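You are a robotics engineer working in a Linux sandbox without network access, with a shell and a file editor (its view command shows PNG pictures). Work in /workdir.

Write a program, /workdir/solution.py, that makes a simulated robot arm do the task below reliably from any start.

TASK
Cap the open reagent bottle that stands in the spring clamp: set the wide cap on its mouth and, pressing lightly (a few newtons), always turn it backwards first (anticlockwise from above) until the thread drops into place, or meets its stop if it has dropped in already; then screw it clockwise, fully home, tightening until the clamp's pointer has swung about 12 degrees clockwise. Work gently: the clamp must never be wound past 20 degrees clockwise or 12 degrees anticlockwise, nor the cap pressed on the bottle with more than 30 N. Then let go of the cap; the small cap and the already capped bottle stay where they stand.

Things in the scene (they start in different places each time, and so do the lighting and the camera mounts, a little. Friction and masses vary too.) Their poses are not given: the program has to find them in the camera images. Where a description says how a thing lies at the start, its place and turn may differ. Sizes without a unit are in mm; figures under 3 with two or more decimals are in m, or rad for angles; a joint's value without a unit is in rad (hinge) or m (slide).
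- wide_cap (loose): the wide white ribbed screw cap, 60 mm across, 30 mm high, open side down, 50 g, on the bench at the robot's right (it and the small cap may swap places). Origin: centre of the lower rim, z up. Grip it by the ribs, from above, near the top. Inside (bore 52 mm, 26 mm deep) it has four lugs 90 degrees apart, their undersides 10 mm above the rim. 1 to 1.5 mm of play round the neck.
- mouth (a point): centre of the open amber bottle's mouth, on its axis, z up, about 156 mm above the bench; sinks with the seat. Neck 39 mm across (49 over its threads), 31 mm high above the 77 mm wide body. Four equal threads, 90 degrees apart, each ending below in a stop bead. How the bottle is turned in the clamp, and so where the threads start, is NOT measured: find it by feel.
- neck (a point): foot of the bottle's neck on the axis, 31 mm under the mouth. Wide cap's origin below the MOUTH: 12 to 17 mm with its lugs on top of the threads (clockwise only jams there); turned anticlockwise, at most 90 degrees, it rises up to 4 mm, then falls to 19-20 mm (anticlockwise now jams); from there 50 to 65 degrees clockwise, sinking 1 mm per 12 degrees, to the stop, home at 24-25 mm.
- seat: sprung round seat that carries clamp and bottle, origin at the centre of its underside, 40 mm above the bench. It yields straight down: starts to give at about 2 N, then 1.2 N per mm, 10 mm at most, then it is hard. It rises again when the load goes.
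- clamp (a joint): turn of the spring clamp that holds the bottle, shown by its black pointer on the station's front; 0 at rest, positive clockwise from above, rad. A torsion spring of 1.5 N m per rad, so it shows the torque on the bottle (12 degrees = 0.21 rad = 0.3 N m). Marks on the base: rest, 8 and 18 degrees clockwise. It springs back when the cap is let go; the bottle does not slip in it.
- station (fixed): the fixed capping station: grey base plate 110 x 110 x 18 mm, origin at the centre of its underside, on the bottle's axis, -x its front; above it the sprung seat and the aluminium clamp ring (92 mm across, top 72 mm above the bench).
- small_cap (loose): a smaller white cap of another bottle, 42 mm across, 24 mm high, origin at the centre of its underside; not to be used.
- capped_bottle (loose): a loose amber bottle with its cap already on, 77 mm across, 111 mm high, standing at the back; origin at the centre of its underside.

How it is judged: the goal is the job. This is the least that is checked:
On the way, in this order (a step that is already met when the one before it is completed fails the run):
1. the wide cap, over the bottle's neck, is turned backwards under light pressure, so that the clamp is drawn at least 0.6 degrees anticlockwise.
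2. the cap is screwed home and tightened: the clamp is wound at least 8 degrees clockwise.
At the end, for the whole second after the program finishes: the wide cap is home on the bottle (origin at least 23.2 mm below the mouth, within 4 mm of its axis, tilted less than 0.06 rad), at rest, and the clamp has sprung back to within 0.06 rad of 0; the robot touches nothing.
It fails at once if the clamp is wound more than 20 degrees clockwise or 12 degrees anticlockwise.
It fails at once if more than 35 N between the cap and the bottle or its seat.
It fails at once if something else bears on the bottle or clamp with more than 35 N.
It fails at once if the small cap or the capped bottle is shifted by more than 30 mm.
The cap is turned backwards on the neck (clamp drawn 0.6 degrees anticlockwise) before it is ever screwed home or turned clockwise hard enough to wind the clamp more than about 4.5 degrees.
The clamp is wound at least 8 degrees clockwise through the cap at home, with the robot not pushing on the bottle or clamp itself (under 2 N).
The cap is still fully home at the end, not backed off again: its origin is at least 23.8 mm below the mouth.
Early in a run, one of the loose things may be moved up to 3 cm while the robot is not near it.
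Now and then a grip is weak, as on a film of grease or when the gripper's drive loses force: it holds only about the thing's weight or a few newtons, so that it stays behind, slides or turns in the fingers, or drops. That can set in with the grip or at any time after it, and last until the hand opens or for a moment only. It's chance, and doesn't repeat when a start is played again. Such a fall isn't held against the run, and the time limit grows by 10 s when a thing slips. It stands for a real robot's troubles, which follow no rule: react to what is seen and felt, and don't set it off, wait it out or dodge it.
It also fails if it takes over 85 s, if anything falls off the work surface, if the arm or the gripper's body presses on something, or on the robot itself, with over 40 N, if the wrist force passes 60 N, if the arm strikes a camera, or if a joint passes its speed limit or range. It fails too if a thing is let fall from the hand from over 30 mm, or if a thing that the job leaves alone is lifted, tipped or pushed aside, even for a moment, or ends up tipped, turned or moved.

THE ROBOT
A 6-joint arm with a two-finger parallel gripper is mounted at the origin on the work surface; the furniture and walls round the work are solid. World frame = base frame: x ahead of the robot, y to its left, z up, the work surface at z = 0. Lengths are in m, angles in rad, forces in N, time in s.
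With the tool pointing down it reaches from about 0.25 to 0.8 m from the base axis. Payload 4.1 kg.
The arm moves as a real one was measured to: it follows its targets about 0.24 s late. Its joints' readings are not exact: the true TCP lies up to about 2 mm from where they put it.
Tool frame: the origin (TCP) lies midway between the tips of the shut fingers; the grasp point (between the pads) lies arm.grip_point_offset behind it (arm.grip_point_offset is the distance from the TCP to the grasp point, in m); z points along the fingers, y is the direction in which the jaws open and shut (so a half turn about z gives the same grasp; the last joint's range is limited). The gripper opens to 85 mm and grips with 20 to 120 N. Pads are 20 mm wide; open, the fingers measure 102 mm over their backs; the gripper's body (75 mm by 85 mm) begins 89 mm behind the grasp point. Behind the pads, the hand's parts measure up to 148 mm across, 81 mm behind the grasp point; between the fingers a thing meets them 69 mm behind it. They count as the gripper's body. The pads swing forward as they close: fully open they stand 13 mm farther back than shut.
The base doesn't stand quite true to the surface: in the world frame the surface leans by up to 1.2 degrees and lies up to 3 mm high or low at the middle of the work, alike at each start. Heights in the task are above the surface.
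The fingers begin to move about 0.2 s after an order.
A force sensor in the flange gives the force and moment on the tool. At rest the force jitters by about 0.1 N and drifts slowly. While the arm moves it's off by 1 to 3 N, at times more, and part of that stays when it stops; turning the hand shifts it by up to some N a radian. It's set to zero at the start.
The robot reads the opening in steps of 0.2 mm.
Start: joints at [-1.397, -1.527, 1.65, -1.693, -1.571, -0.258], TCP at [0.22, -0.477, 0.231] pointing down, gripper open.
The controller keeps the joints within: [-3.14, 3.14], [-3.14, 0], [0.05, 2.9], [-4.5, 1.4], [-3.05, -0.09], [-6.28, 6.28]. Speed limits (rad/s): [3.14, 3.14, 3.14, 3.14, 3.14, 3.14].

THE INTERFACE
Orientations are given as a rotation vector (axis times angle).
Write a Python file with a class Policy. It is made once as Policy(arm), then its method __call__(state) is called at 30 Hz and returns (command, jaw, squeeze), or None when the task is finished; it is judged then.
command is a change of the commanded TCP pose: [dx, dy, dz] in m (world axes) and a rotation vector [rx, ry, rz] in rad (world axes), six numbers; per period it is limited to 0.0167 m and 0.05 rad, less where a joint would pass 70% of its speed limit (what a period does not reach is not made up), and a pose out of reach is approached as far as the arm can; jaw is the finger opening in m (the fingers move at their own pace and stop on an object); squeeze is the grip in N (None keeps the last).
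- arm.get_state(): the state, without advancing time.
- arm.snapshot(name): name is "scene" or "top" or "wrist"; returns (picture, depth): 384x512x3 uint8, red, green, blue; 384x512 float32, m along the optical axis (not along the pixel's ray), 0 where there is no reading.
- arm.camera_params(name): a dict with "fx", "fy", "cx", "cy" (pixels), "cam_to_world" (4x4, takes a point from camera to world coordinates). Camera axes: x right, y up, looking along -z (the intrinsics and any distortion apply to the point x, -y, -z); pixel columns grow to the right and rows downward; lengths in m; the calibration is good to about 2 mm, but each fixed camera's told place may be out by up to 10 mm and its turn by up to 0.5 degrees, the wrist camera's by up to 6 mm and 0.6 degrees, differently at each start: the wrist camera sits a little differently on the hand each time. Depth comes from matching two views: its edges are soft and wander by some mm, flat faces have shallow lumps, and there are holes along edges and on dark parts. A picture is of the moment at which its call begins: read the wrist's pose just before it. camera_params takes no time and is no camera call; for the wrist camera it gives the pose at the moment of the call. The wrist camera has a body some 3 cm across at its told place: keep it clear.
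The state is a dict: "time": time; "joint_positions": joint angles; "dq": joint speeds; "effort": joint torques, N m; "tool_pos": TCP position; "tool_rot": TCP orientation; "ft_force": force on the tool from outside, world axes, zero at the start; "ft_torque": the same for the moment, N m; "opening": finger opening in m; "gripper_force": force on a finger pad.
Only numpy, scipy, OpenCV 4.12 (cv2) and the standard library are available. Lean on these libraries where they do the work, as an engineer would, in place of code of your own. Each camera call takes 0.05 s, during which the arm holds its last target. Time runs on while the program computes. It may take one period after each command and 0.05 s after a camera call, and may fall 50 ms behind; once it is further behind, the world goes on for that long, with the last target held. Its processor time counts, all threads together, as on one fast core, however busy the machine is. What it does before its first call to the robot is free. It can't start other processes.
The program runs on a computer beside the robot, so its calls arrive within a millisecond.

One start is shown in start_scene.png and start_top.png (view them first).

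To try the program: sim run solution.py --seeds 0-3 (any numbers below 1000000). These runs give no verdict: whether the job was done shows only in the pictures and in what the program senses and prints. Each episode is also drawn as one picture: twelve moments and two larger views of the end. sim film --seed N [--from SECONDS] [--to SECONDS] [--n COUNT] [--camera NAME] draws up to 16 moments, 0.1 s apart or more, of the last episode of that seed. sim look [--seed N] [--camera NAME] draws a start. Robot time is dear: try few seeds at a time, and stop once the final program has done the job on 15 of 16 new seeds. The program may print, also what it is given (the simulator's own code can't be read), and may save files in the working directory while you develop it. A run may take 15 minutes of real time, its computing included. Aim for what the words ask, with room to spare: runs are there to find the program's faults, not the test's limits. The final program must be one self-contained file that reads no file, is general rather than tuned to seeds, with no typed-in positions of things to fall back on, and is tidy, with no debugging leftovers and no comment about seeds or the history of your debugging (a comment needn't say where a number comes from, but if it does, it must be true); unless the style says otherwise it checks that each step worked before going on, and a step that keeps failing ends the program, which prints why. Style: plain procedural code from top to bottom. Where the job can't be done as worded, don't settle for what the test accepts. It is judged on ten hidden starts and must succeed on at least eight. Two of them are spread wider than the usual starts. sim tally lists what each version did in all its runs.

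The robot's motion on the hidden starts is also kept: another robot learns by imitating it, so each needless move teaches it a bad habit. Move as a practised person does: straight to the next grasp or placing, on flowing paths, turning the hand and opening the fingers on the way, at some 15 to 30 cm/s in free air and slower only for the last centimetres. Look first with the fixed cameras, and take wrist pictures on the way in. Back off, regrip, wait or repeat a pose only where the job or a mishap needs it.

```bash
cd /workdir; ls -la; sim --help; nproc; python3 -V
```

View /workdir/start_scene.png

View /workdir/start_top.png

```text
total 548
drwxr-xr-x  3 agent agent   4096 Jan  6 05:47 .
drwxr-xr-x 23 root  root    4096 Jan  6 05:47 ..
drwxr-xr-x  2 agent agent   4096 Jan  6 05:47 pics
-rw-r--r--  1 agent agent 271771 Jan  1  1970 start_scene.png
-rw-r--r--  1 agent agent 270458 Jan  1  1970 start_top.png
usage: sim [-h] {run,look,film,tally} ...

positional arguments:
  {run,look,film,tally}

options:
  -h, --help            show this help message and exit
4
Python 3.13.15
```

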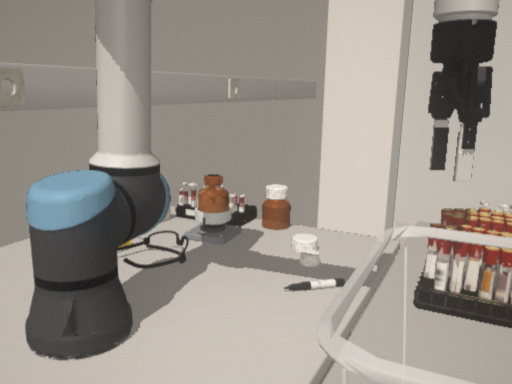

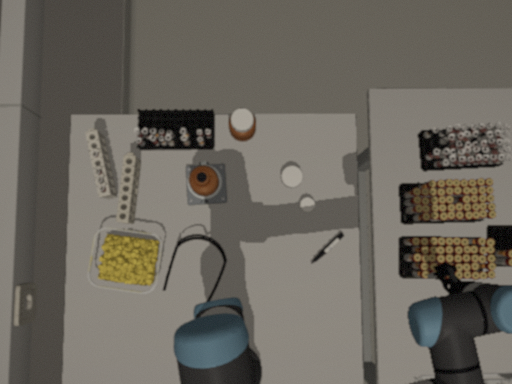

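```bash
cd /workdir; for c in run look film tally; do sim $c --help; done; ls pics; python3 -c "import matplotlib; print('mpl')"; python3 -c "import cv2,scipy;print(scipy.__version__)"
cat > grab.py <<'E'
import numpy as np, pickle, time, os
class Policy:
    def __init__(s, arm):
        s.arm=arm
    def __call__(s, st):
        d={'state':st,'off':s.arm.grip_point_offset}
        for n in ('scene','top','wrist'):
            p=s.arm.camera_params(n); d[n]=(s.arm.snapshot(n),p)
        os.makedirs('data',exist_ok=True)
        k=len(os.listdir('data'))
        pickle.dump(d,open(f'data/s{k}.pkl','wb'))
        print(k,st,d['off'],[d[n][1] for n in ('scene','top','wrist')])
        return None
E
sim run grab.py --seeds 0-0
```

```text
usage: sim run [-h] [--seeds SEEDS] [--film] program

positional arguments:
  program

options:
  -h, --help     show this help message and exit
  --seeds SEEDS
  --film
usage: sim look [-h] [--seed SEED] [--camera CAMERA]

options:
  -h, --help       show this help message and exit
  --seed SEED
  --camera CAMERA
usage: sim film [-h] [--seed SEED] [--from START] [--to STOP] [--n N]
                [--camera CAMERA]

options:
  -h, --help       show this help message and exit
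  --seed SEED
  --from START
  --to STOP
  --n N
  --camera CAMERA
usage: sim tally [-h] [program]

positional arguments:
  program

options:
  -h, --help  show this help message and exit
1.16.1
seed 0: ran (1.45 s)
  peaks (forces smoothed over 0.04 s; joint_speed as a share of its limit): {'wrist_N': 0.02, 'joint_speed': 0.0}
  printed:
    0 {'time': 0.0, 'joint_positions': array([-1.397112, -1.527108,  1.649628, -1.693188, -1.5708  , -0.258144]), 'dq': array([ 0.00067659, -0.00027058, -0.00169769, -0.00020016, -0.00098125,
            0.00013188]), 'effort': array([-5.26118509e-01, -2.44354957e+01, -2.29916321e+01, -2.58202438e+00,
           -3.26334654e-02,  1.83556866e-02]), 'tool_pos': array([ 0.21969955, -0.47679015,  0.23114787]), 'tool_rot': array([-2.64570686e+00,  1.69388947e+00,  1.40635096e-04]), 'ft_force': array([0., 0., 0.]), 'ft_torque': array([-4.65363756e-05, -6.54781672e-04,  3.96084243e-04]), 'gripper_force': 0.0, 'opening': 0.085314} 0.0188 [{'fx': 466.8018464406319, 'fy': 466.8018464406319, 'cx': 251.6359222917532, 'cy': 200.81274793379293, 'cam_to_world': array([[ 0.46039218,  0.20019719, -0.86484688, -0.44477834],
           [-0.88686694,  0.06113752, -0.45796204, -0.54825117],
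           [-0.03880812,  0.97784625,  0.20569551,  0.33100257],
           [ 0.        ,  0.        ,  0.        ,  1.        ]])}, {'fx': 510.35951037192757, 'fy': 510.35951037192757, 'cx': 251.80725788816866, 'cy': 190.32407801743832, 'cam_to_world': array([[-1.29733869e-04,  9.90514520e-01, -1.37408035e-01,
             3.18480483e-01],
           [-9.99943209e-01, -1.59278941e-03, -1.05376264e-02,
            -3.93917343e-02],
           [-1.06565341e-02,  1.37398864e-01,  9.90458475e-01,
             1.41681828e+00],
           [ 0.00000000e+00,  0.00000000e+00,  0.00000000e+00,
             1.00000000e+00]])}, {'fx': 279.3022245777209, 'fy': 279.3022245777209, 'cx': 253.59622689076085, 'cy': 194.57349067665268, 'cam_to_world': array([[-0.9072476 ,  0.40621443,  0.10904876,  0.27039968],
           [-0.42059544, -0.87691495, -0.23263632, -0.53857356],
           [ 0.00112626, -0.25692415,  0.96643091,  0.41937973],
           [ 0.        ,  0.        ,  0.        ,  1.        ]])}]
1 run
Traceback (most recent call last):
  File "<string>", line 1, in <module>
    import matplotlib; print('mpl')
    ^^^^^^^^^^^^^^^^^
ModuleNotFoundError: No module named 'matplotlib'
```

```bash
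cd /workdir; sed -i '/print(k/d' grab.py; sim run grab.py --seeds 1-11 | grep -c ran; ls pics data
cat > v.py <<'E'
import pickle,numpy as np,cv2
def cloud(dep,p):
    v,u=np.mgrid[:384,:512]
    c=np.stack([(u-p['cx'])/p['fx']*dep,-(v-p['cy'])/p['fy']*dep,-dep],-1)
    T=np.array(p['cam_to_world']);return c@T[:3,:3].T+T[:3,3]
if __name__=='__main__':
  rows=[]
  for k in range(12):
    d=pickle.load(open(f'data/s{k}.pkl','rb'))
    (im,dep),p=d['top'];P=cloud(dep,p)
    h=cv2.applyColorMap(np.clip((P[...,2]+.02)/.2*255,0,255).astype(np.uint8),cv2.COLORMAP_TURBO);h[dep==0]=0
    rows.append(np.hstack([im[80:280,140:380,::-1],h[80:280,140:380]]))
  cv2.imwrite('a.png',np.vstack([np.hstack(rows[i:i+3]) for i in range(0,12,3)]))
  rows=[]
  for k in range(6):
    d=pickle.load(open(f'data/s{k}.pkl','rb'))
    (im,dep),p=d['scene'];P=cloud(dep,p)
    h=cv2.applyColorMap(np.clip((P[...,2]+.02)/.2*255,0,255).astype(np.uint8),cv2.COLORMAP_TURBO);h[dep==0]=0
    rows.append(cv2.resize(np.hstack([im[150:310,150:380,::-1],h[150:310,150:380]]),None,fx=2,fy=2))
  cv2.imwrite('b.png',np.vstack([np.hstack(rows[i:i+2]) for i in range(0,6,2)]))
  cv2.imwrite('c.png',d['wrist'][0][0][...,::-1])
E
python3 v.py
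```

View /workdir/a.png

View /workdir/b.png

View /workdir/c.png

```text
11
data:
s0.pkl
s1.pkl
s10.pkl
s11.pkl
s2.pkl
s3.pkl
s4.pkl
s5.pkl
s6.pkl
s7.pkl
s8.pkl
s9.pkl

pics:
```

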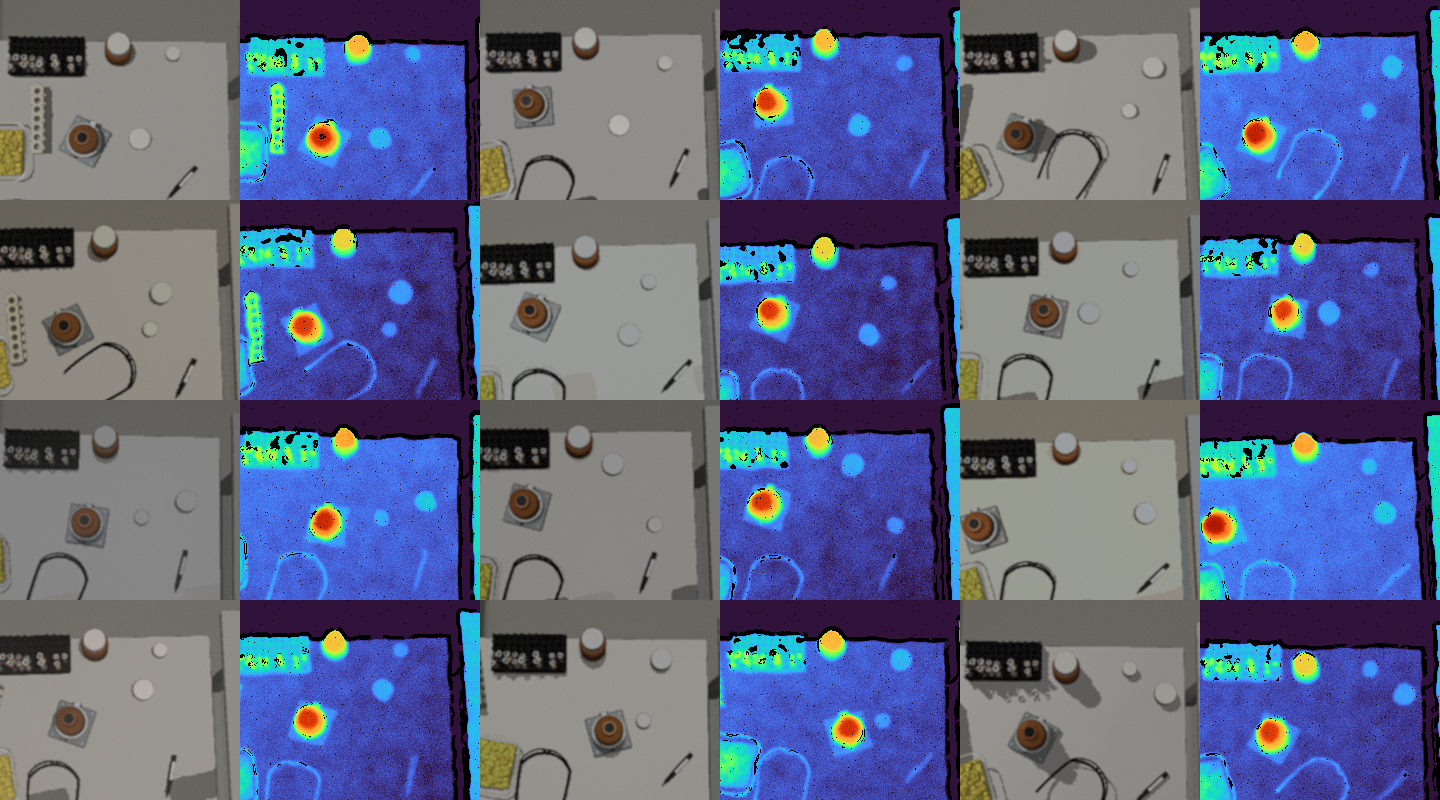

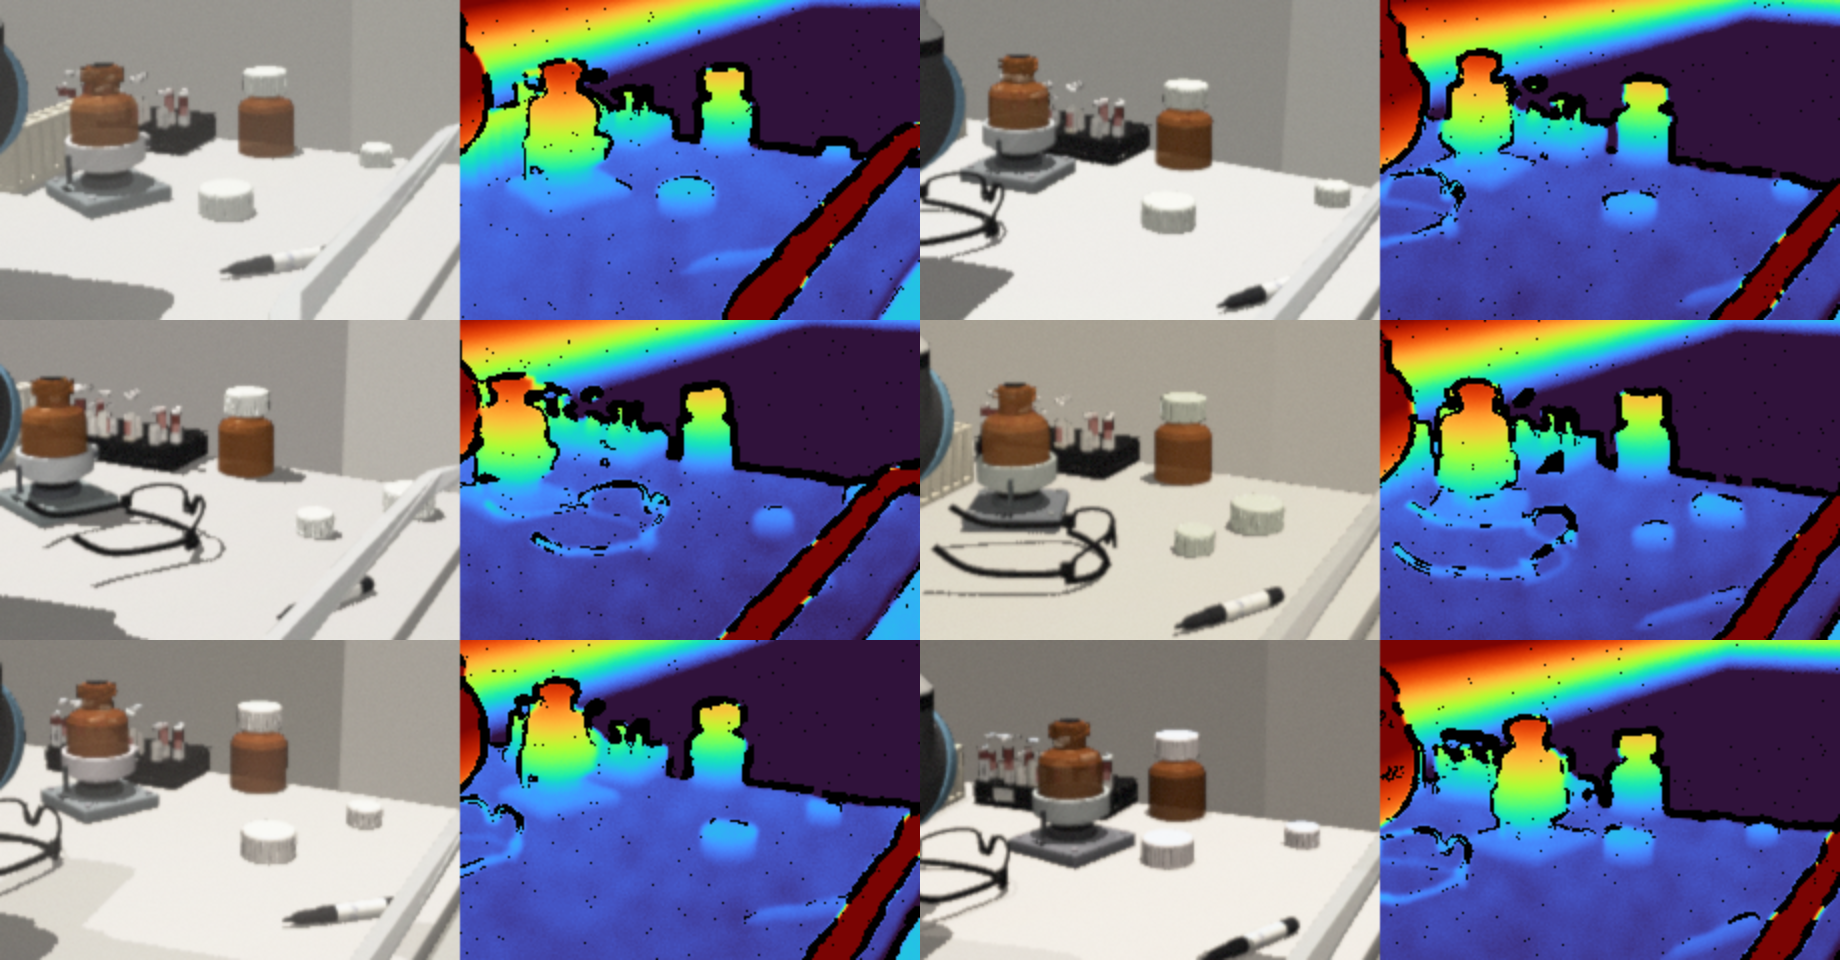

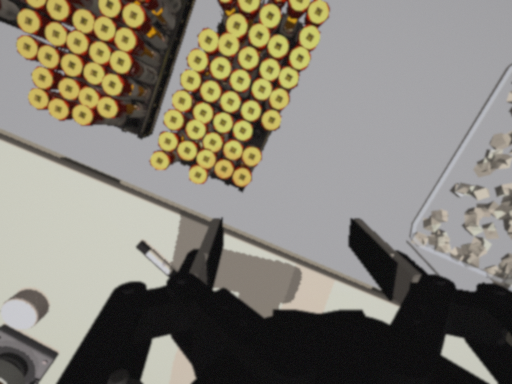

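```bash
cd /workdir; cat > v2.py <<'E'
from v import *
from scipy.spatial.transform import Rotation as R
np.set_printoptions(precision=4,suppress=True)
rows=[]
def plane(P,dep):
    Q=P[dep>0];Q=Q[(Q[:,0]>.1)&(Q[:,0]<.7)&(abs(Q[:,1])<.35)&(abs(Q[:,2])<.03)]
    A=np.c_[Q[:,0]-.45,Q[:,1],np.ones(len(Q))];k=np.ones(len(Q),bool)
    for t in (.01,.006,.004,.004,.003):
        c=np.linalg.lstsq(A[k],Q[k,2],rcond=None)[0];k=abs(A@c-Q[:,2])<t
    return c
for k in range(12):
    d=pickle.load(open(f'data/s{k}.pkl','rb'));s=d['state']
    (im,dep),p=d['wrist'];Rt=R.from_rotvec(s['tool_rot']).as_matrix();T=np.array(p['cam_to_world'])
    print(Rt.T@(T[:3,3]-s['tool_pos']),R.from_matrix(Rt.T@T[:3,:3]).as_euler('xyz',degrees=True),round(p['fx'],1),round(p['cx'],1),round(p['cy'],1),
      *[plane(cloud(d[n][0][1],d[n][1]),d[n][0][1]) for n in('top','scene')])
    if k<6:
      h=cv2.applyColorMap(np.clip((dep-.1)/.15*255,0,255).astype(np.uint8),cv2.COLORMAP_TURBO);h[dep==0]=0
      g=(255*(im/255.)**.6).astype(np.uint8)
      rows.append(cv2.resize(np.vstack([g[200:320,160:440,::-1],h[200:320,160:440]]),None,fx=2.3,fy=2.3,interpolation=cv2.INTER_CUBIC))
cv2.imwrite('a.png',np.vstack([np.hstack(rows[:3]),np.hstack(rows[3:])]))
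d=pickle.load(open(f'data/s0.pkl','rb'))
(im,dep),p=d['top'];P=cloud(dep,p)
h=cv2.applyColorMap(np.clip((P[...,2]+.1)/.4*255,0,255).astype(np.uint8),cv2.COLORMAP_TURBO);h[dep==0]=0
cv2.imwrite('b.png',cv2.resize(np.hstack([im[...,::-1],h]),None,fx=1.7,fy=1.7))
for uv in [(70,118),(355,118),(355,370),(365,158),(400,300),(450,200),(450,260)]: print(uv,P[uv[1],uv[0]])
(im,dep),p=d['scene'];P=cloud(dep,p)
for uv in [(335,330),(390,232),(450,235),(360,130)]: print(uv,P[uv[1],uv[0]])
E
python3 v2.py
```

View /workdir/a.png

View /workdir/b.png

```text
[ 0.0773 -0.0202 -0.1882] [165.1195   0.0662  89.8697] 279.3 253.6 194.6 [0.0132 0.0146 0.0021] [0.0114 0.0194 0.004 ]
[ 0.0773 -0.0202 -0.1882] [165.117    0.0677  89.8684] 279.3 253.6 194.6 [ 0.0114  0.0081 -0.0026] [ 0.0179  0.0083 -0.0033]
[ 0.0773 -0.0202 -0.1882] [165.1197   0.0656  89.8684] 279.3 253.6 194.6 [0.0177 0.0155 0.003 ] [ 0.0145  0.022  -0.0025]
[ 0.0773 -0.0202 -0.1882] [165.118    0.0665  89.867 ] 279.3 253.6 194.6 [ 0.0122  0.0193 -0.0066] [ 0.0168  0.0181 -0.0011]
[ 0.0773 -0.0202 -0.1882] [165.1207   0.0672  89.8691] 279.3 253.6 194.6 [ 0.01    0.0139 -0.0091] [ 0.011   0.0116 -0.0003]
[ 0.0773 -0.0202 -0.1882] [165.1154   0.0658  89.8704] 279.3 253.6 194.6 [ 0.0143  0.0134 -0.0061] [ 0.0146  0.0096 -0.003 ]
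[ 0.0773 -0.0202 -0.1882] [165.1166   0.064   89.8649] 279.3 253.6 194.6 [0.0164 0.0098 0.005 ] [0.0182 0.0162 0.0072]
[ 0.0773 -0.0202 -0.1882] [165.1167   0.0662  89.8684] 279.3 253.6 194.6 [ 0.0223  0.0145 -0.0053] [ 0.0125  0.0158 -0.0034]
[ 0.0773 -0.0202 -0.1882] [165.1158   0.0667  89.8663] 279.3 253.6 194.6 [0.0131 0.0136 0.0084] [0.0202 0.0082 0.0016]
[ 0.0773 -0.0202 -0.1882] [165.12     0.0671  89.8691] 279.3 253.6 194.6 [ 0.0138  0.0207 -0.003 ] [0.0184 0.0191 0.007 ]
[ 0.0773 -0.0202 -0.1882] [165.1219   0.0654  89.8691] 279.3 253.6 194.6 [ 0.0177  0.0133 -0.0013] [0.019  0.0186 0.0064]
[ 0.0773 -0.0202 -0.1882] [165.114    0.0655  89.8677] 279.3 253.6 194.6 [ 0.0094  0.0132 -0.0051] [ 0.0132  0.01   -0.0066]
(70, 118) [0.704  0.4693 0.0745]
(355, 118) [ 0.9246 -0.4581 -0.707 ]
(355, 370) [ 0.029  -0.3011 -0.0091]
(365, 158) [ 0.3185 -0.0394  1.4168]
(400, 300) [ 0.2164 -0.4171  0.034 ]
(450, 200) [ 0.4698 -0.5216  0.1439]
(450, 260) [ 0.3211 -0.5121  0.1482]
(335, 330) [-0.2295 -0.48    0.2143]
(390, 232) [ 1.3597 -0.1994 -0.185 ]
(450, 235) [ 0.2751 -0.4955  0.1288]
(360, 130) [2.5202 0.2251 0.1346]
```

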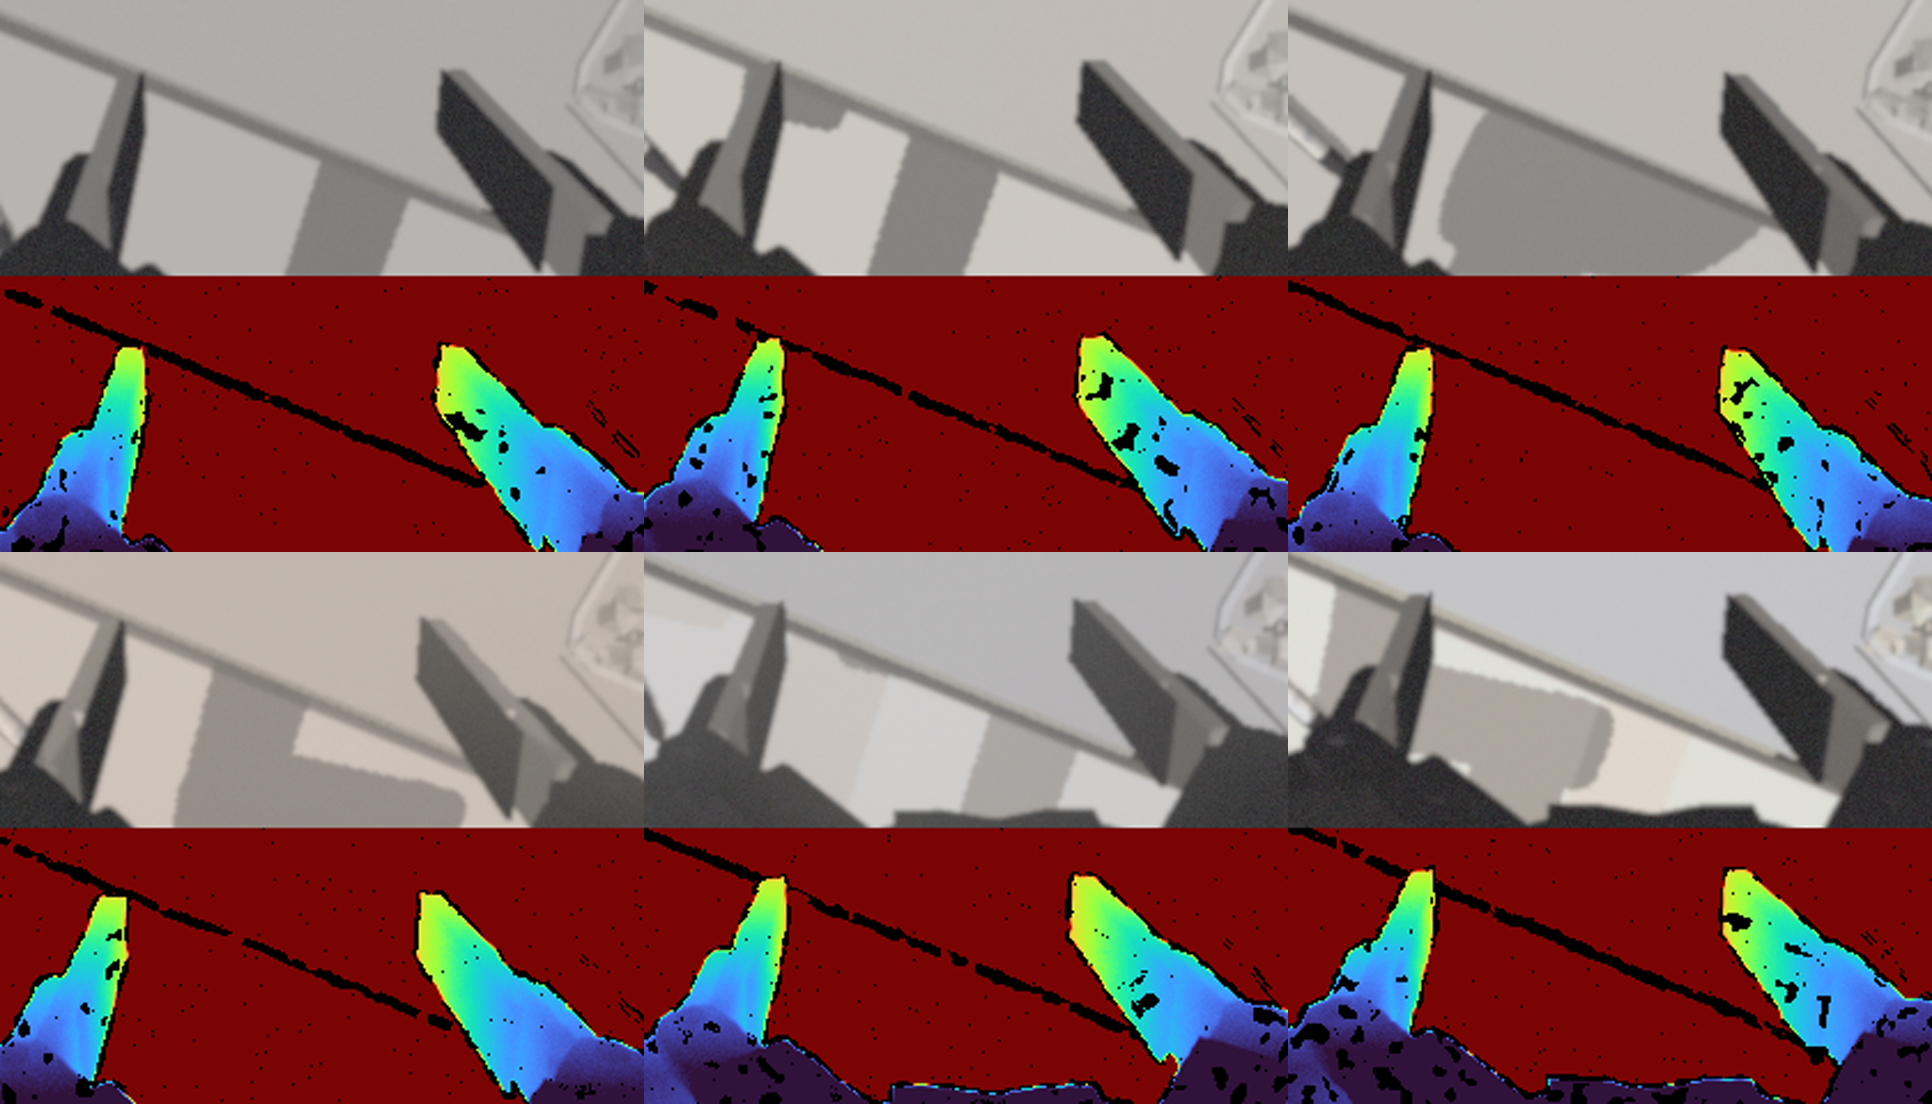

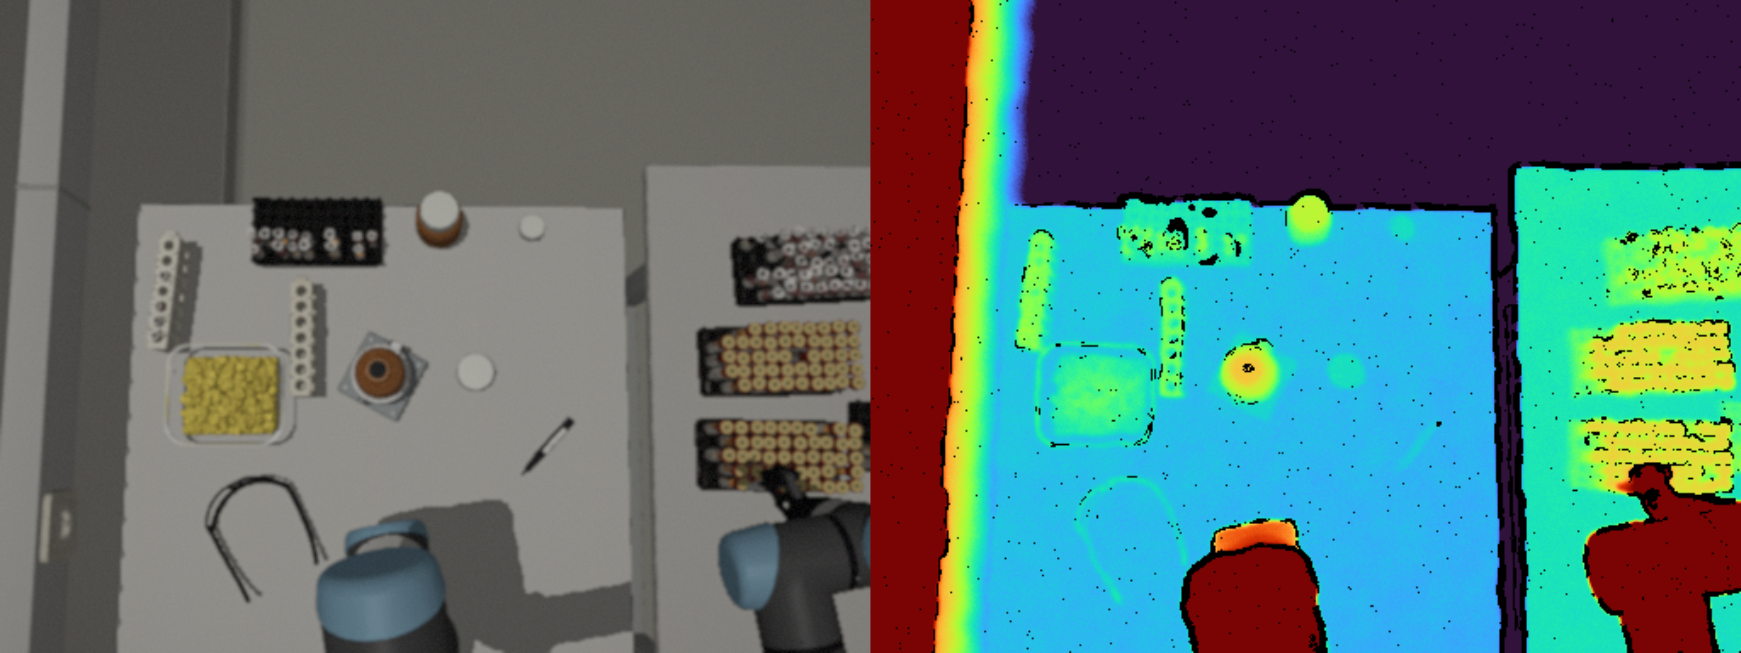

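```bash
cd /workdir; cat > v3.py <<'E'
from v import *
from scipy.spatial.transform import Rotation as R
np.set_printoptions(precision=2,suppress=True)
tiles=[]
for k in range(12):
    d=pickle.load(open(f'data/s{k}.pkl','rb'));s=d['state']
    (im,dep),p=d['wrist'];Rt=R.from_rotvec(s['tool_rot']).as_matrix()
    P=(cloud(dep,p)-s['tool_pos'])@Rt*1000
    m=cv2.erode(((dep>0.05)&(dep<.25)).astype(np.uint8),np.ones((3,3)))>0
    Q=P[m];Q=Q[Q[:,2]>-60]
    out=[]
    for sg in(-1,1):
        F=Q[Q[:,1]*sg>0];zt=np.percentile(F[:,2],99);G=F[(F[:,2]<zt-5)&(F[:,2]>zt-30)]
        out+=[np.percentile(G[:,0],85),np.percentile(G[:,0],2),np.median(G[G[:,0]<np.percentile(G[:,0],85)-6,1]),zt]
    print(k,np.array(out))
    if k<4:
        t=np.zeros((600,720,3),np.uint8)
        for q in Q:
            cv2.circle(t,(int(360+q[1]*6),int(120-q[0]*6)),1,(255,255,255) if q[2]>-45 else (0,90,0))
            cv2.circle(t,(int(360+q[1]*6),int(600+q[2]*6)),1,(0,255,255))
        tiles.append(t)
cv2.imwrite('a.png',np.vstack([np.hstack(tiles[:2]),np.hstack(tiles[2:])]))
E
python3 v3.py
```

View /workdir/a.png

```text
0 [ 170.54  136.47 -172.84   92.66  149.7   143.91   20.45   93.15]
1 [ 170.69  134.21 -175.68   92.02  153.46  141.6    24.47   93.12]
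2 [ 171.76  143.53 -155.79   94.    148.2   145.58     nan   93.47]
3 [ 170.85  140.4  -165.32   93.12  151.08  145.83     nan   93.71]
numpy/_core/fromnumeric.py:3860: RuntimeWarning: Mean of empty slice.
  return _methods._mean(a, axis=axis, dtype=dtype,
numpy/_core/_methods.py:144: RuntimeWarning: invalid value encountered in scalar divide
  ret = ret.dtype.type(ret / rcount)
Traceback (most recent call last):
  File "/workdir/v3.py", line 14, in <module>
    out+=[np.percentile(G[:,0],85),np.percentile(G[:,0],2),np.median(G[G[:,0]<np.percentile(G[:,0],85)-6,1]),zt]
          ~~~~~~~~~~~~~^^^^^^^^^^^
IndexError: index -1 is out of bounds for axis 0 with size 0
```

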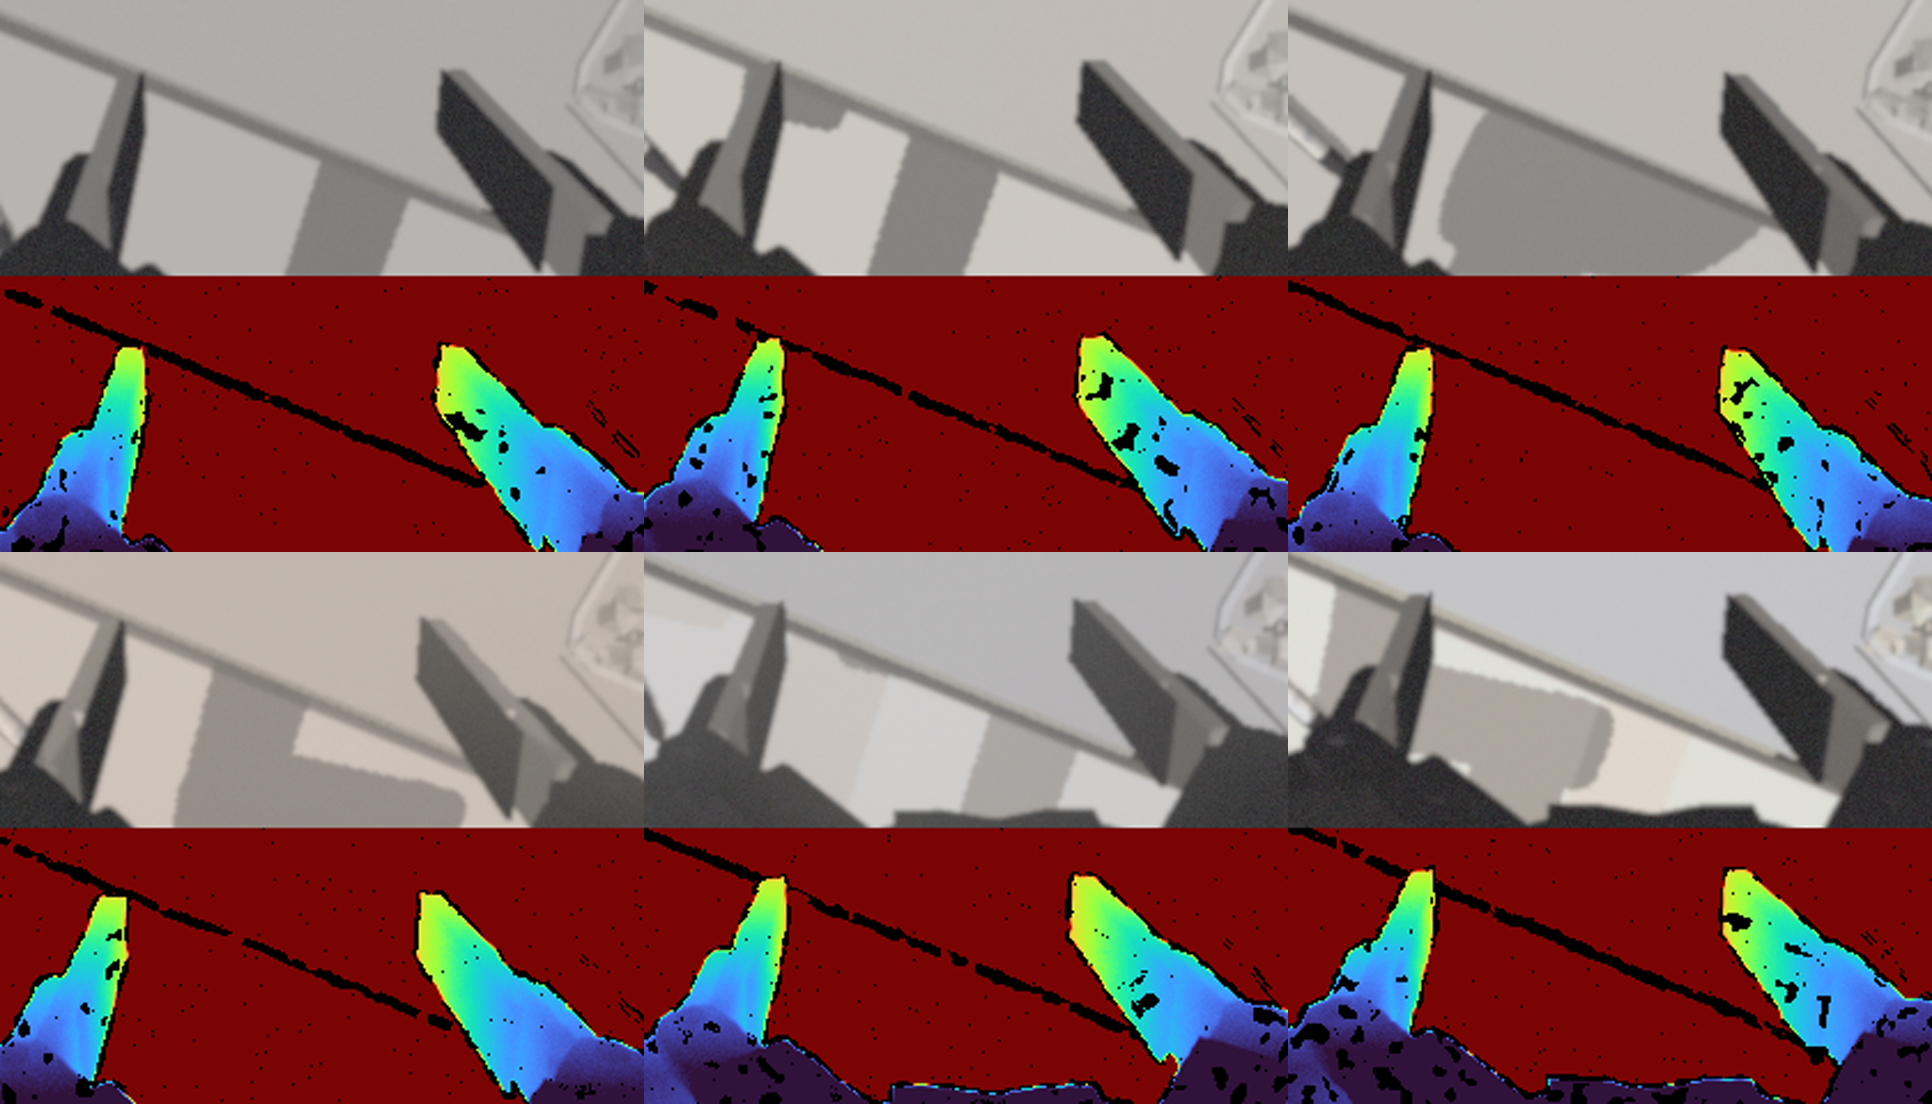

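```bash
cd /workdir; sed -i 's/Q=Q\[Q\[:,2\]>-60\]/Q=Q[(Q[:,2]>-60)\&(Q[:,2]<5)\&(abs(Q[:,0])<30)]/' v3.py; python3 v3.py
```

View /workdir/a.png

```text
0 [  6.99  -7.34 -40.43 -19.47   7.25 -10.87  45.1  -17.58]
1 [ 10.28  -7.61 -42.09 -21.08  10.64  -7.58  43.34 -18.37]
2 [  6.04  -7.43 -41.19 -17.74   5.78 -10.88  43.96 -15.94]
3 [  8.01  -9.87 -46.27 -18.36   8.02 -10.1   39.39 -18.04]
4 [ 11.27  -3.65 -42.1  -14.69  11.87  -5.55  43.32 -12.39]
5 [ 14.41  -2.8  -40.65 -15.97  14.16  -3.12  44.58 -13.86]
6 [  9.86  -6.63 -40.57 -22.08  10.11  -8.41  45.38 -20.11]
7 [  9.97  -6.1  -43.64 -20.68  10.23  -7.32  41.78 -18.12]
8 [  8.7   -6.5  -44.39 -18.37   8.33  -8.48  41.52 -17.06]
9 [  6.89  -9.29 -45.85 -14.45   7.15 -10.61  39.55 -13.93]
10 [ 10.39  -5.22 -39.59 -19.38  10.35  -7.08  45.84 -17.71]
11 [  5.34 -10.2  -40.35 -15.61   5.45 -13.12  45.25 -15.1 ]
```

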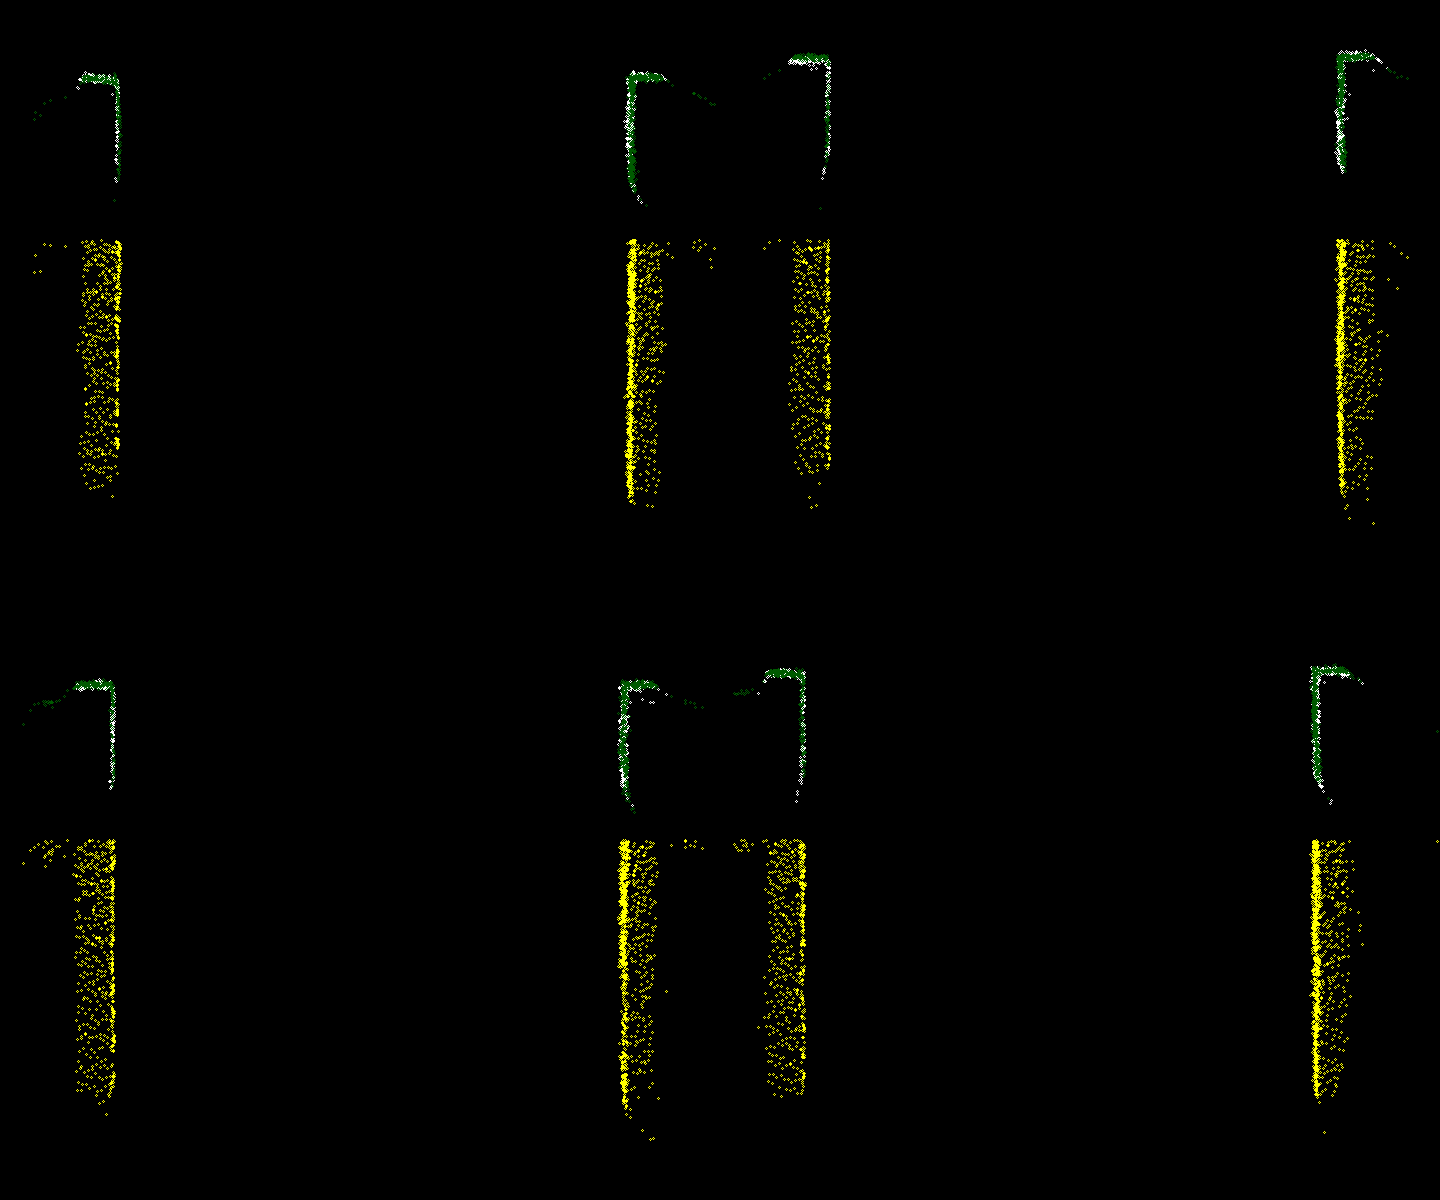

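```bash
cd /workdir; cat > ex.py <<'E'
import numpy as np, cv2, pickle, os
from types import SimpleNamespace
from scipy.spatial.transform import Rotation as R
LOG=[];PICS=[]
def cloud(dep,p):
    v,u=np.mgrid[:384,:512]
    c=np.stack([(u-p['cx'])/p['fx']*dep,-(v-p['cy'])/p['fy']*dep,-dep],-1)
    T=np.array(p['cam_to_world']);return c@T[:3,:3].T+T[:3,3]
def plane(P,dep):
    Q=P[dep>0][::5];Q=Q[(Q[:,0]>.1)&(Q[:,0]<.7)&(abs(Q[:,1])<.35)&(abs(Q[:,2])<.03)]
    A=np.c_[Q[:,0],Q[:,1],np.ones(len(Q))];k=np.ones(len(Q),bool)
    for t in (.01,.006,.004,.004,.003):
        c=np.linalg.lstsq(A[k],Q[k,2],rcond=None)[0];k=abs(A@c-Q[:,2])<t
    return c
def tick(b,pos,yaw):
    rot=b.B*R.from_euler('z',yaw)*R.from_euler('x',np.pi)
    dr=(rot*b.rot.inv()).as_rotvec();n=np.linalg.norm(dr)
    if n>.045: dr*=.045/n
    dp=pos-b.pos;n=np.linalg.norm(dp)
    if n>.016: dp*=.016/n
    b.pos=b.pos+dp;b.rot=R.from_rotvec(dr)*b.rot;b.yaw=yaw
    b.s=yield (np.r_[b.B.apply(dp),dr],b.jaw,b.sq)
    s=b.s;M=(b.B.inv()*R.from_rotvec(s['tool_rot'])).as_matrix()
    b.p=b.B.inv().apply(s['tool_pos']);b.y=np.arctan2(M[1,0],M[0,0]);b.f=b.B.inv().apply(s['ft_force']);b.t=b.B.inv().apply(s['ft_torque'])
    LOG.append(np.r_[s['time'],b.pos,yaw,b.p,b.y,b.f,b.t,s['opening'],s['gripper_force'],b.ph])
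def snap(b,n='wrist'):
    s=b.arm.get_state();p=b.arm.camera_params(n);im,dep=b.arm.snapshot(n);PICS.append((n,s,p,im,dep,b.ph));return im,dep,p,s
def move(b,pos,yaw,T,every=0):
    p0=b.pos.copy();y0=b.yaw;n=int(T*30)
    for i in range(1,n+1):
        u=i/n;s=u*u*(3-2*u)
        yield from tick(b,p0+(pos-p0)*s,y0+(yaw-y0)*s)
        if every and i%every==0: snap(b)
def wait(b,T):
    yield from move(b,b.pos,b.yaw,T)
def wpts(b):
    im,dep,p,s=snap(b);P=cloud(dep,p)+R.from_rotvec(s['tool_rot']).apply(b.corr)
    return im,P@b.B.as_matrix(),dep>0
def job(arm):
    s=yield
    b=SimpleNamespace(arm=arm,s=s,jaw=.085,sq=60,ph=0)
    im,dep,p,_=snap(b,'top');P=cloud(dep,p);c=plane(P,dep)
    _,d2,p2,_=snap(b,'scene');c2=(c+plane(cloud(d2,p2),d2))/2
    b.B=R.align_vectors([[-c2[0],-c2[1],1]],[[0,0,1]])[0]
    h=P[...,2]-P[...,0]*c[0]-P[...,1]*c[1]-c[2];P=P@b.B.as_matrix()
    ok=(dep>0)&(P[...,0]>.25)&(abs(P[...,1])<.3)
    m=ok&(h>.135)&(h<.17)&(im[...,0]>1.3*im[...,2]);bot=np.median(P[m],0)
    n,L=cv2.connectedComponents((ok&(h>.018)&(h<.04)).astype(np.uint8));best=None
    for i in range(1,n):
        Q=P[L==i]
        if len(Q)<150: continue
        cc,r=cv2.minEnclosingCircle(Q[:,:2].astype(np.float32)*1000)
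        if 25<r<36: cap=np.median(Q,0)
    _,dep,p,s=snap(b);Rt=R.from_rotvec(s['tool_rot'])
    Q=((cloud(dep,p)-s['tool_pos'])@Rt.as_matrix())[cv2.erode((dep>.05).astype(np.uint8)*(dep<.25),np.ones((3,3)))>0]
    Q=Q[(Q[:,2]>-.06)&(Q[:,2]<.005)&(abs(Q[:,0])<.03)];zt=np.percentile(Q[:,2],99);G=Q[(Q[:,2]<zt-.005)&(Q[:,2]>zt-.03)]
    xs=np.percentile(G[:,0],85);I=G[G[:,0]<xs-.006];ym=(np.median(I[I[:,1]>0,1])+np.median(I[I[:,1]<0,1]))/2
    b.corr=np.array([.010-xs,-ym,-.017-zt]);print('corr',b.corr,'cap',cap,'bot',bot)
    b.pos=b.B.inv().apply(s['tool_pos']);b.rot=Rt;M=Rt.as_matrix();b.yaw=np.arctan2(M[1,0],M[0,0])
    beta=np.arctan2(*(bot-cap)[1::-1]);yaw=beta-.7
    yield from move(b,np.r_[cap[:2],.2],yaw,2.2)
    b.ph=1
    yield from move(b,np.r_[cap[:2],.08],yaw,.9,9)
    yield from wait(b,.5)
    im,P,ok=wpts(b);near=ok&(np.linalg.norm(P[...,:2]-cap[:2],axis=-1)<.09)
    z0=np.median(P[near&(P[...,2]<.012)][:,2]);h=P[...,2]-z0
    n,L=cv2.connectedComponents((near&(h>.027)&(h<.035)).astype(np.uint8));i=np.argmax(np.bincount(L.ravel())[1:])+1
    Q=P[L==i];cc,r=cv2.minEnclosingCircle(Q[:,:2].astype(np.float32)*1000);cap=np.r_[np.array(cc)/1000,np.median(Q[:,2])];print('cap',cap,r,z0)
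    b.ph=2
    g=.022
    yield from move(b,cap-[0,0,g],yaw,1,10)
    yield from wait(b,.3);b.jaw=.04
    yield from wait(b,1.0);snap(b);b.ph=3
    yield from move(b,np.r_[cap[:2],.19],yaw,1.2,12)
    d=np.r_[np.cos(beta),np.sin(beta)]
    yield from move(b,np.r_[bot[:2]-.07*d,.19],yaw,1,10)
    yield from wait(b,.5)
    im,P,ok=wpts(b);near=ok&(np.linalg.norm(P[...,:2]-bot[:2],axis=-1)<.04)&(P[...,2]<.172)&(im[...,0]>1.3*im[...,2])
    zt=np.percentile(P[near][:,2],95);Q=P[near&(P[...,2]>zt-.0015)];cc,r=cv2.minEnclosingCircle(Q[:,:2].astype(np.float32)*1000)
    mo=np.r_[np.array(cc)/1000,zt];print('mouth',mo,r)
    b.ph=4
    base=mo+[0,0,.03-g]
    yield from move(b,base+[0,0,.015],yaw,1,10)
    yield from wait(b,.5);f0=b.f.copy();t0=b.t.copy();b.ph=5
    for i in range(70):
        yield from tick(b,b.pos-[0,0,.0005],yaw)
        if np.linalg.norm(b.f-f0)>9: break
    yield from wait(b,.6);snap(b);b.ph=6
    for i in range(180):
        yield from tick(b,b.pos,b.yaw+np.radians(.6))
        if abs(b.t[2]-t0[2])>.12 or np.linalg.norm(b.f-f0)>20: break
    yield from wait(b,.5);snap(b);b.ph=7
    for i in range(180):
        yield from tick(b,np.r_[b.pos[:2],max(b.pos[2]-.00007,base[2]-.026)],b.yaw-np.radians(.6))
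        if b.t[2]-t0[2]>.17 or np.linalg.norm(b.f-f0)>20: break
    yield from wait(b,.7);snap(b);b.ph=8;b.jaw=.085
    yield from wait(b,1);snap(b)
    yield from move(b,b.pos+[0,0,.06],b.yaw,.8)
    yield from wait(b,.3);snap(b)
    os.makedirs('ex',exist_ok=True)
    pickle.dump((np.array(LOG),PICS,base,b.corr,b.B.as_matrix()),open(f'ex/{len(os.listdir("ex"))}.pkl','wb'))
class Policy:
    def __init__(s,arm): s.g=job(arm);next(s.g)
    def __call__(s,st):
        try: return s.g.send(st)
        except StopIteration: return None
E
sim run ex.py --seeds 0-2; ls pics ex
```

```text
seed 0: ran (24.33 s)
  peaks (forces smoothed over 0.04 s; joint_speed as a share of its limit): {'wrist_N': 27.88, 'joint_speed': 0.25}
  printed:
    corr [ 0.00284571 -0.00230755  0.00065415] cap [ 0.43531229 -0.09831557  0.0243599 ] bot [0.42856307 0.05296967 0.1467318 ]
    cap [ 0.4322439  -0.11711246  0.02390596] 29.51471519470215 -0.006125873011393501
    mouth [0.41899936 0.04854312 0.1498948 ] 20.160633087158203
seed 1: ran (25.23 s)
  peaks (forces smoothed over 0.04 s; joint_speed as a share of its limit): {'wrist_N': 17.89, 'joint_speed': 0.32}
  printed:
    corr [0.00199987 0.00342824 0.00096072] cap [ 0.52031572 -0.17018214  0.0149367 ] bot [0.42278133 0.08533212 0.1376146 ]
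    cap [ 0.54840894 -0.19599506  0.02204228] 29.642099380493164 -0.008000908227886358
    mouth [0.43035172 0.07264208 0.1473384 ] 18.483144760131836
seed 2: ran (24.6 s)
  peaks (forces smoothed over 0.04 s; joint_speed as a share of its limit): {'wrist_N': 15.65, 'joint_speed': 0.36}
  printed:
    corr [ 0.00410295 -0.001359   -0.00063426] cap [ 0.61251004 -0.26508403  0.02437332] bot [0.42530834 0.10794156 0.14697175]
    cap [ 0.62049658 -0.25904788  0.02256597] 29.401241302490234 -0.007322004200269231
    mouth [0.42046478 0.10618913 0.14638278] 19.85089111328125
seed 0 drawn, picture: /workdir/pics/film_15_0.png
seed 1 drawn, picture: /workdir/pics/film_15_1.png
seed 2 drawn, picture: /workdir/pics/film_15_2.png
3 run
ex:
0.pkl
1.pkl
2.pkl

pics:
film_15_0.png
film_15_1.png
film_15_2.png
```

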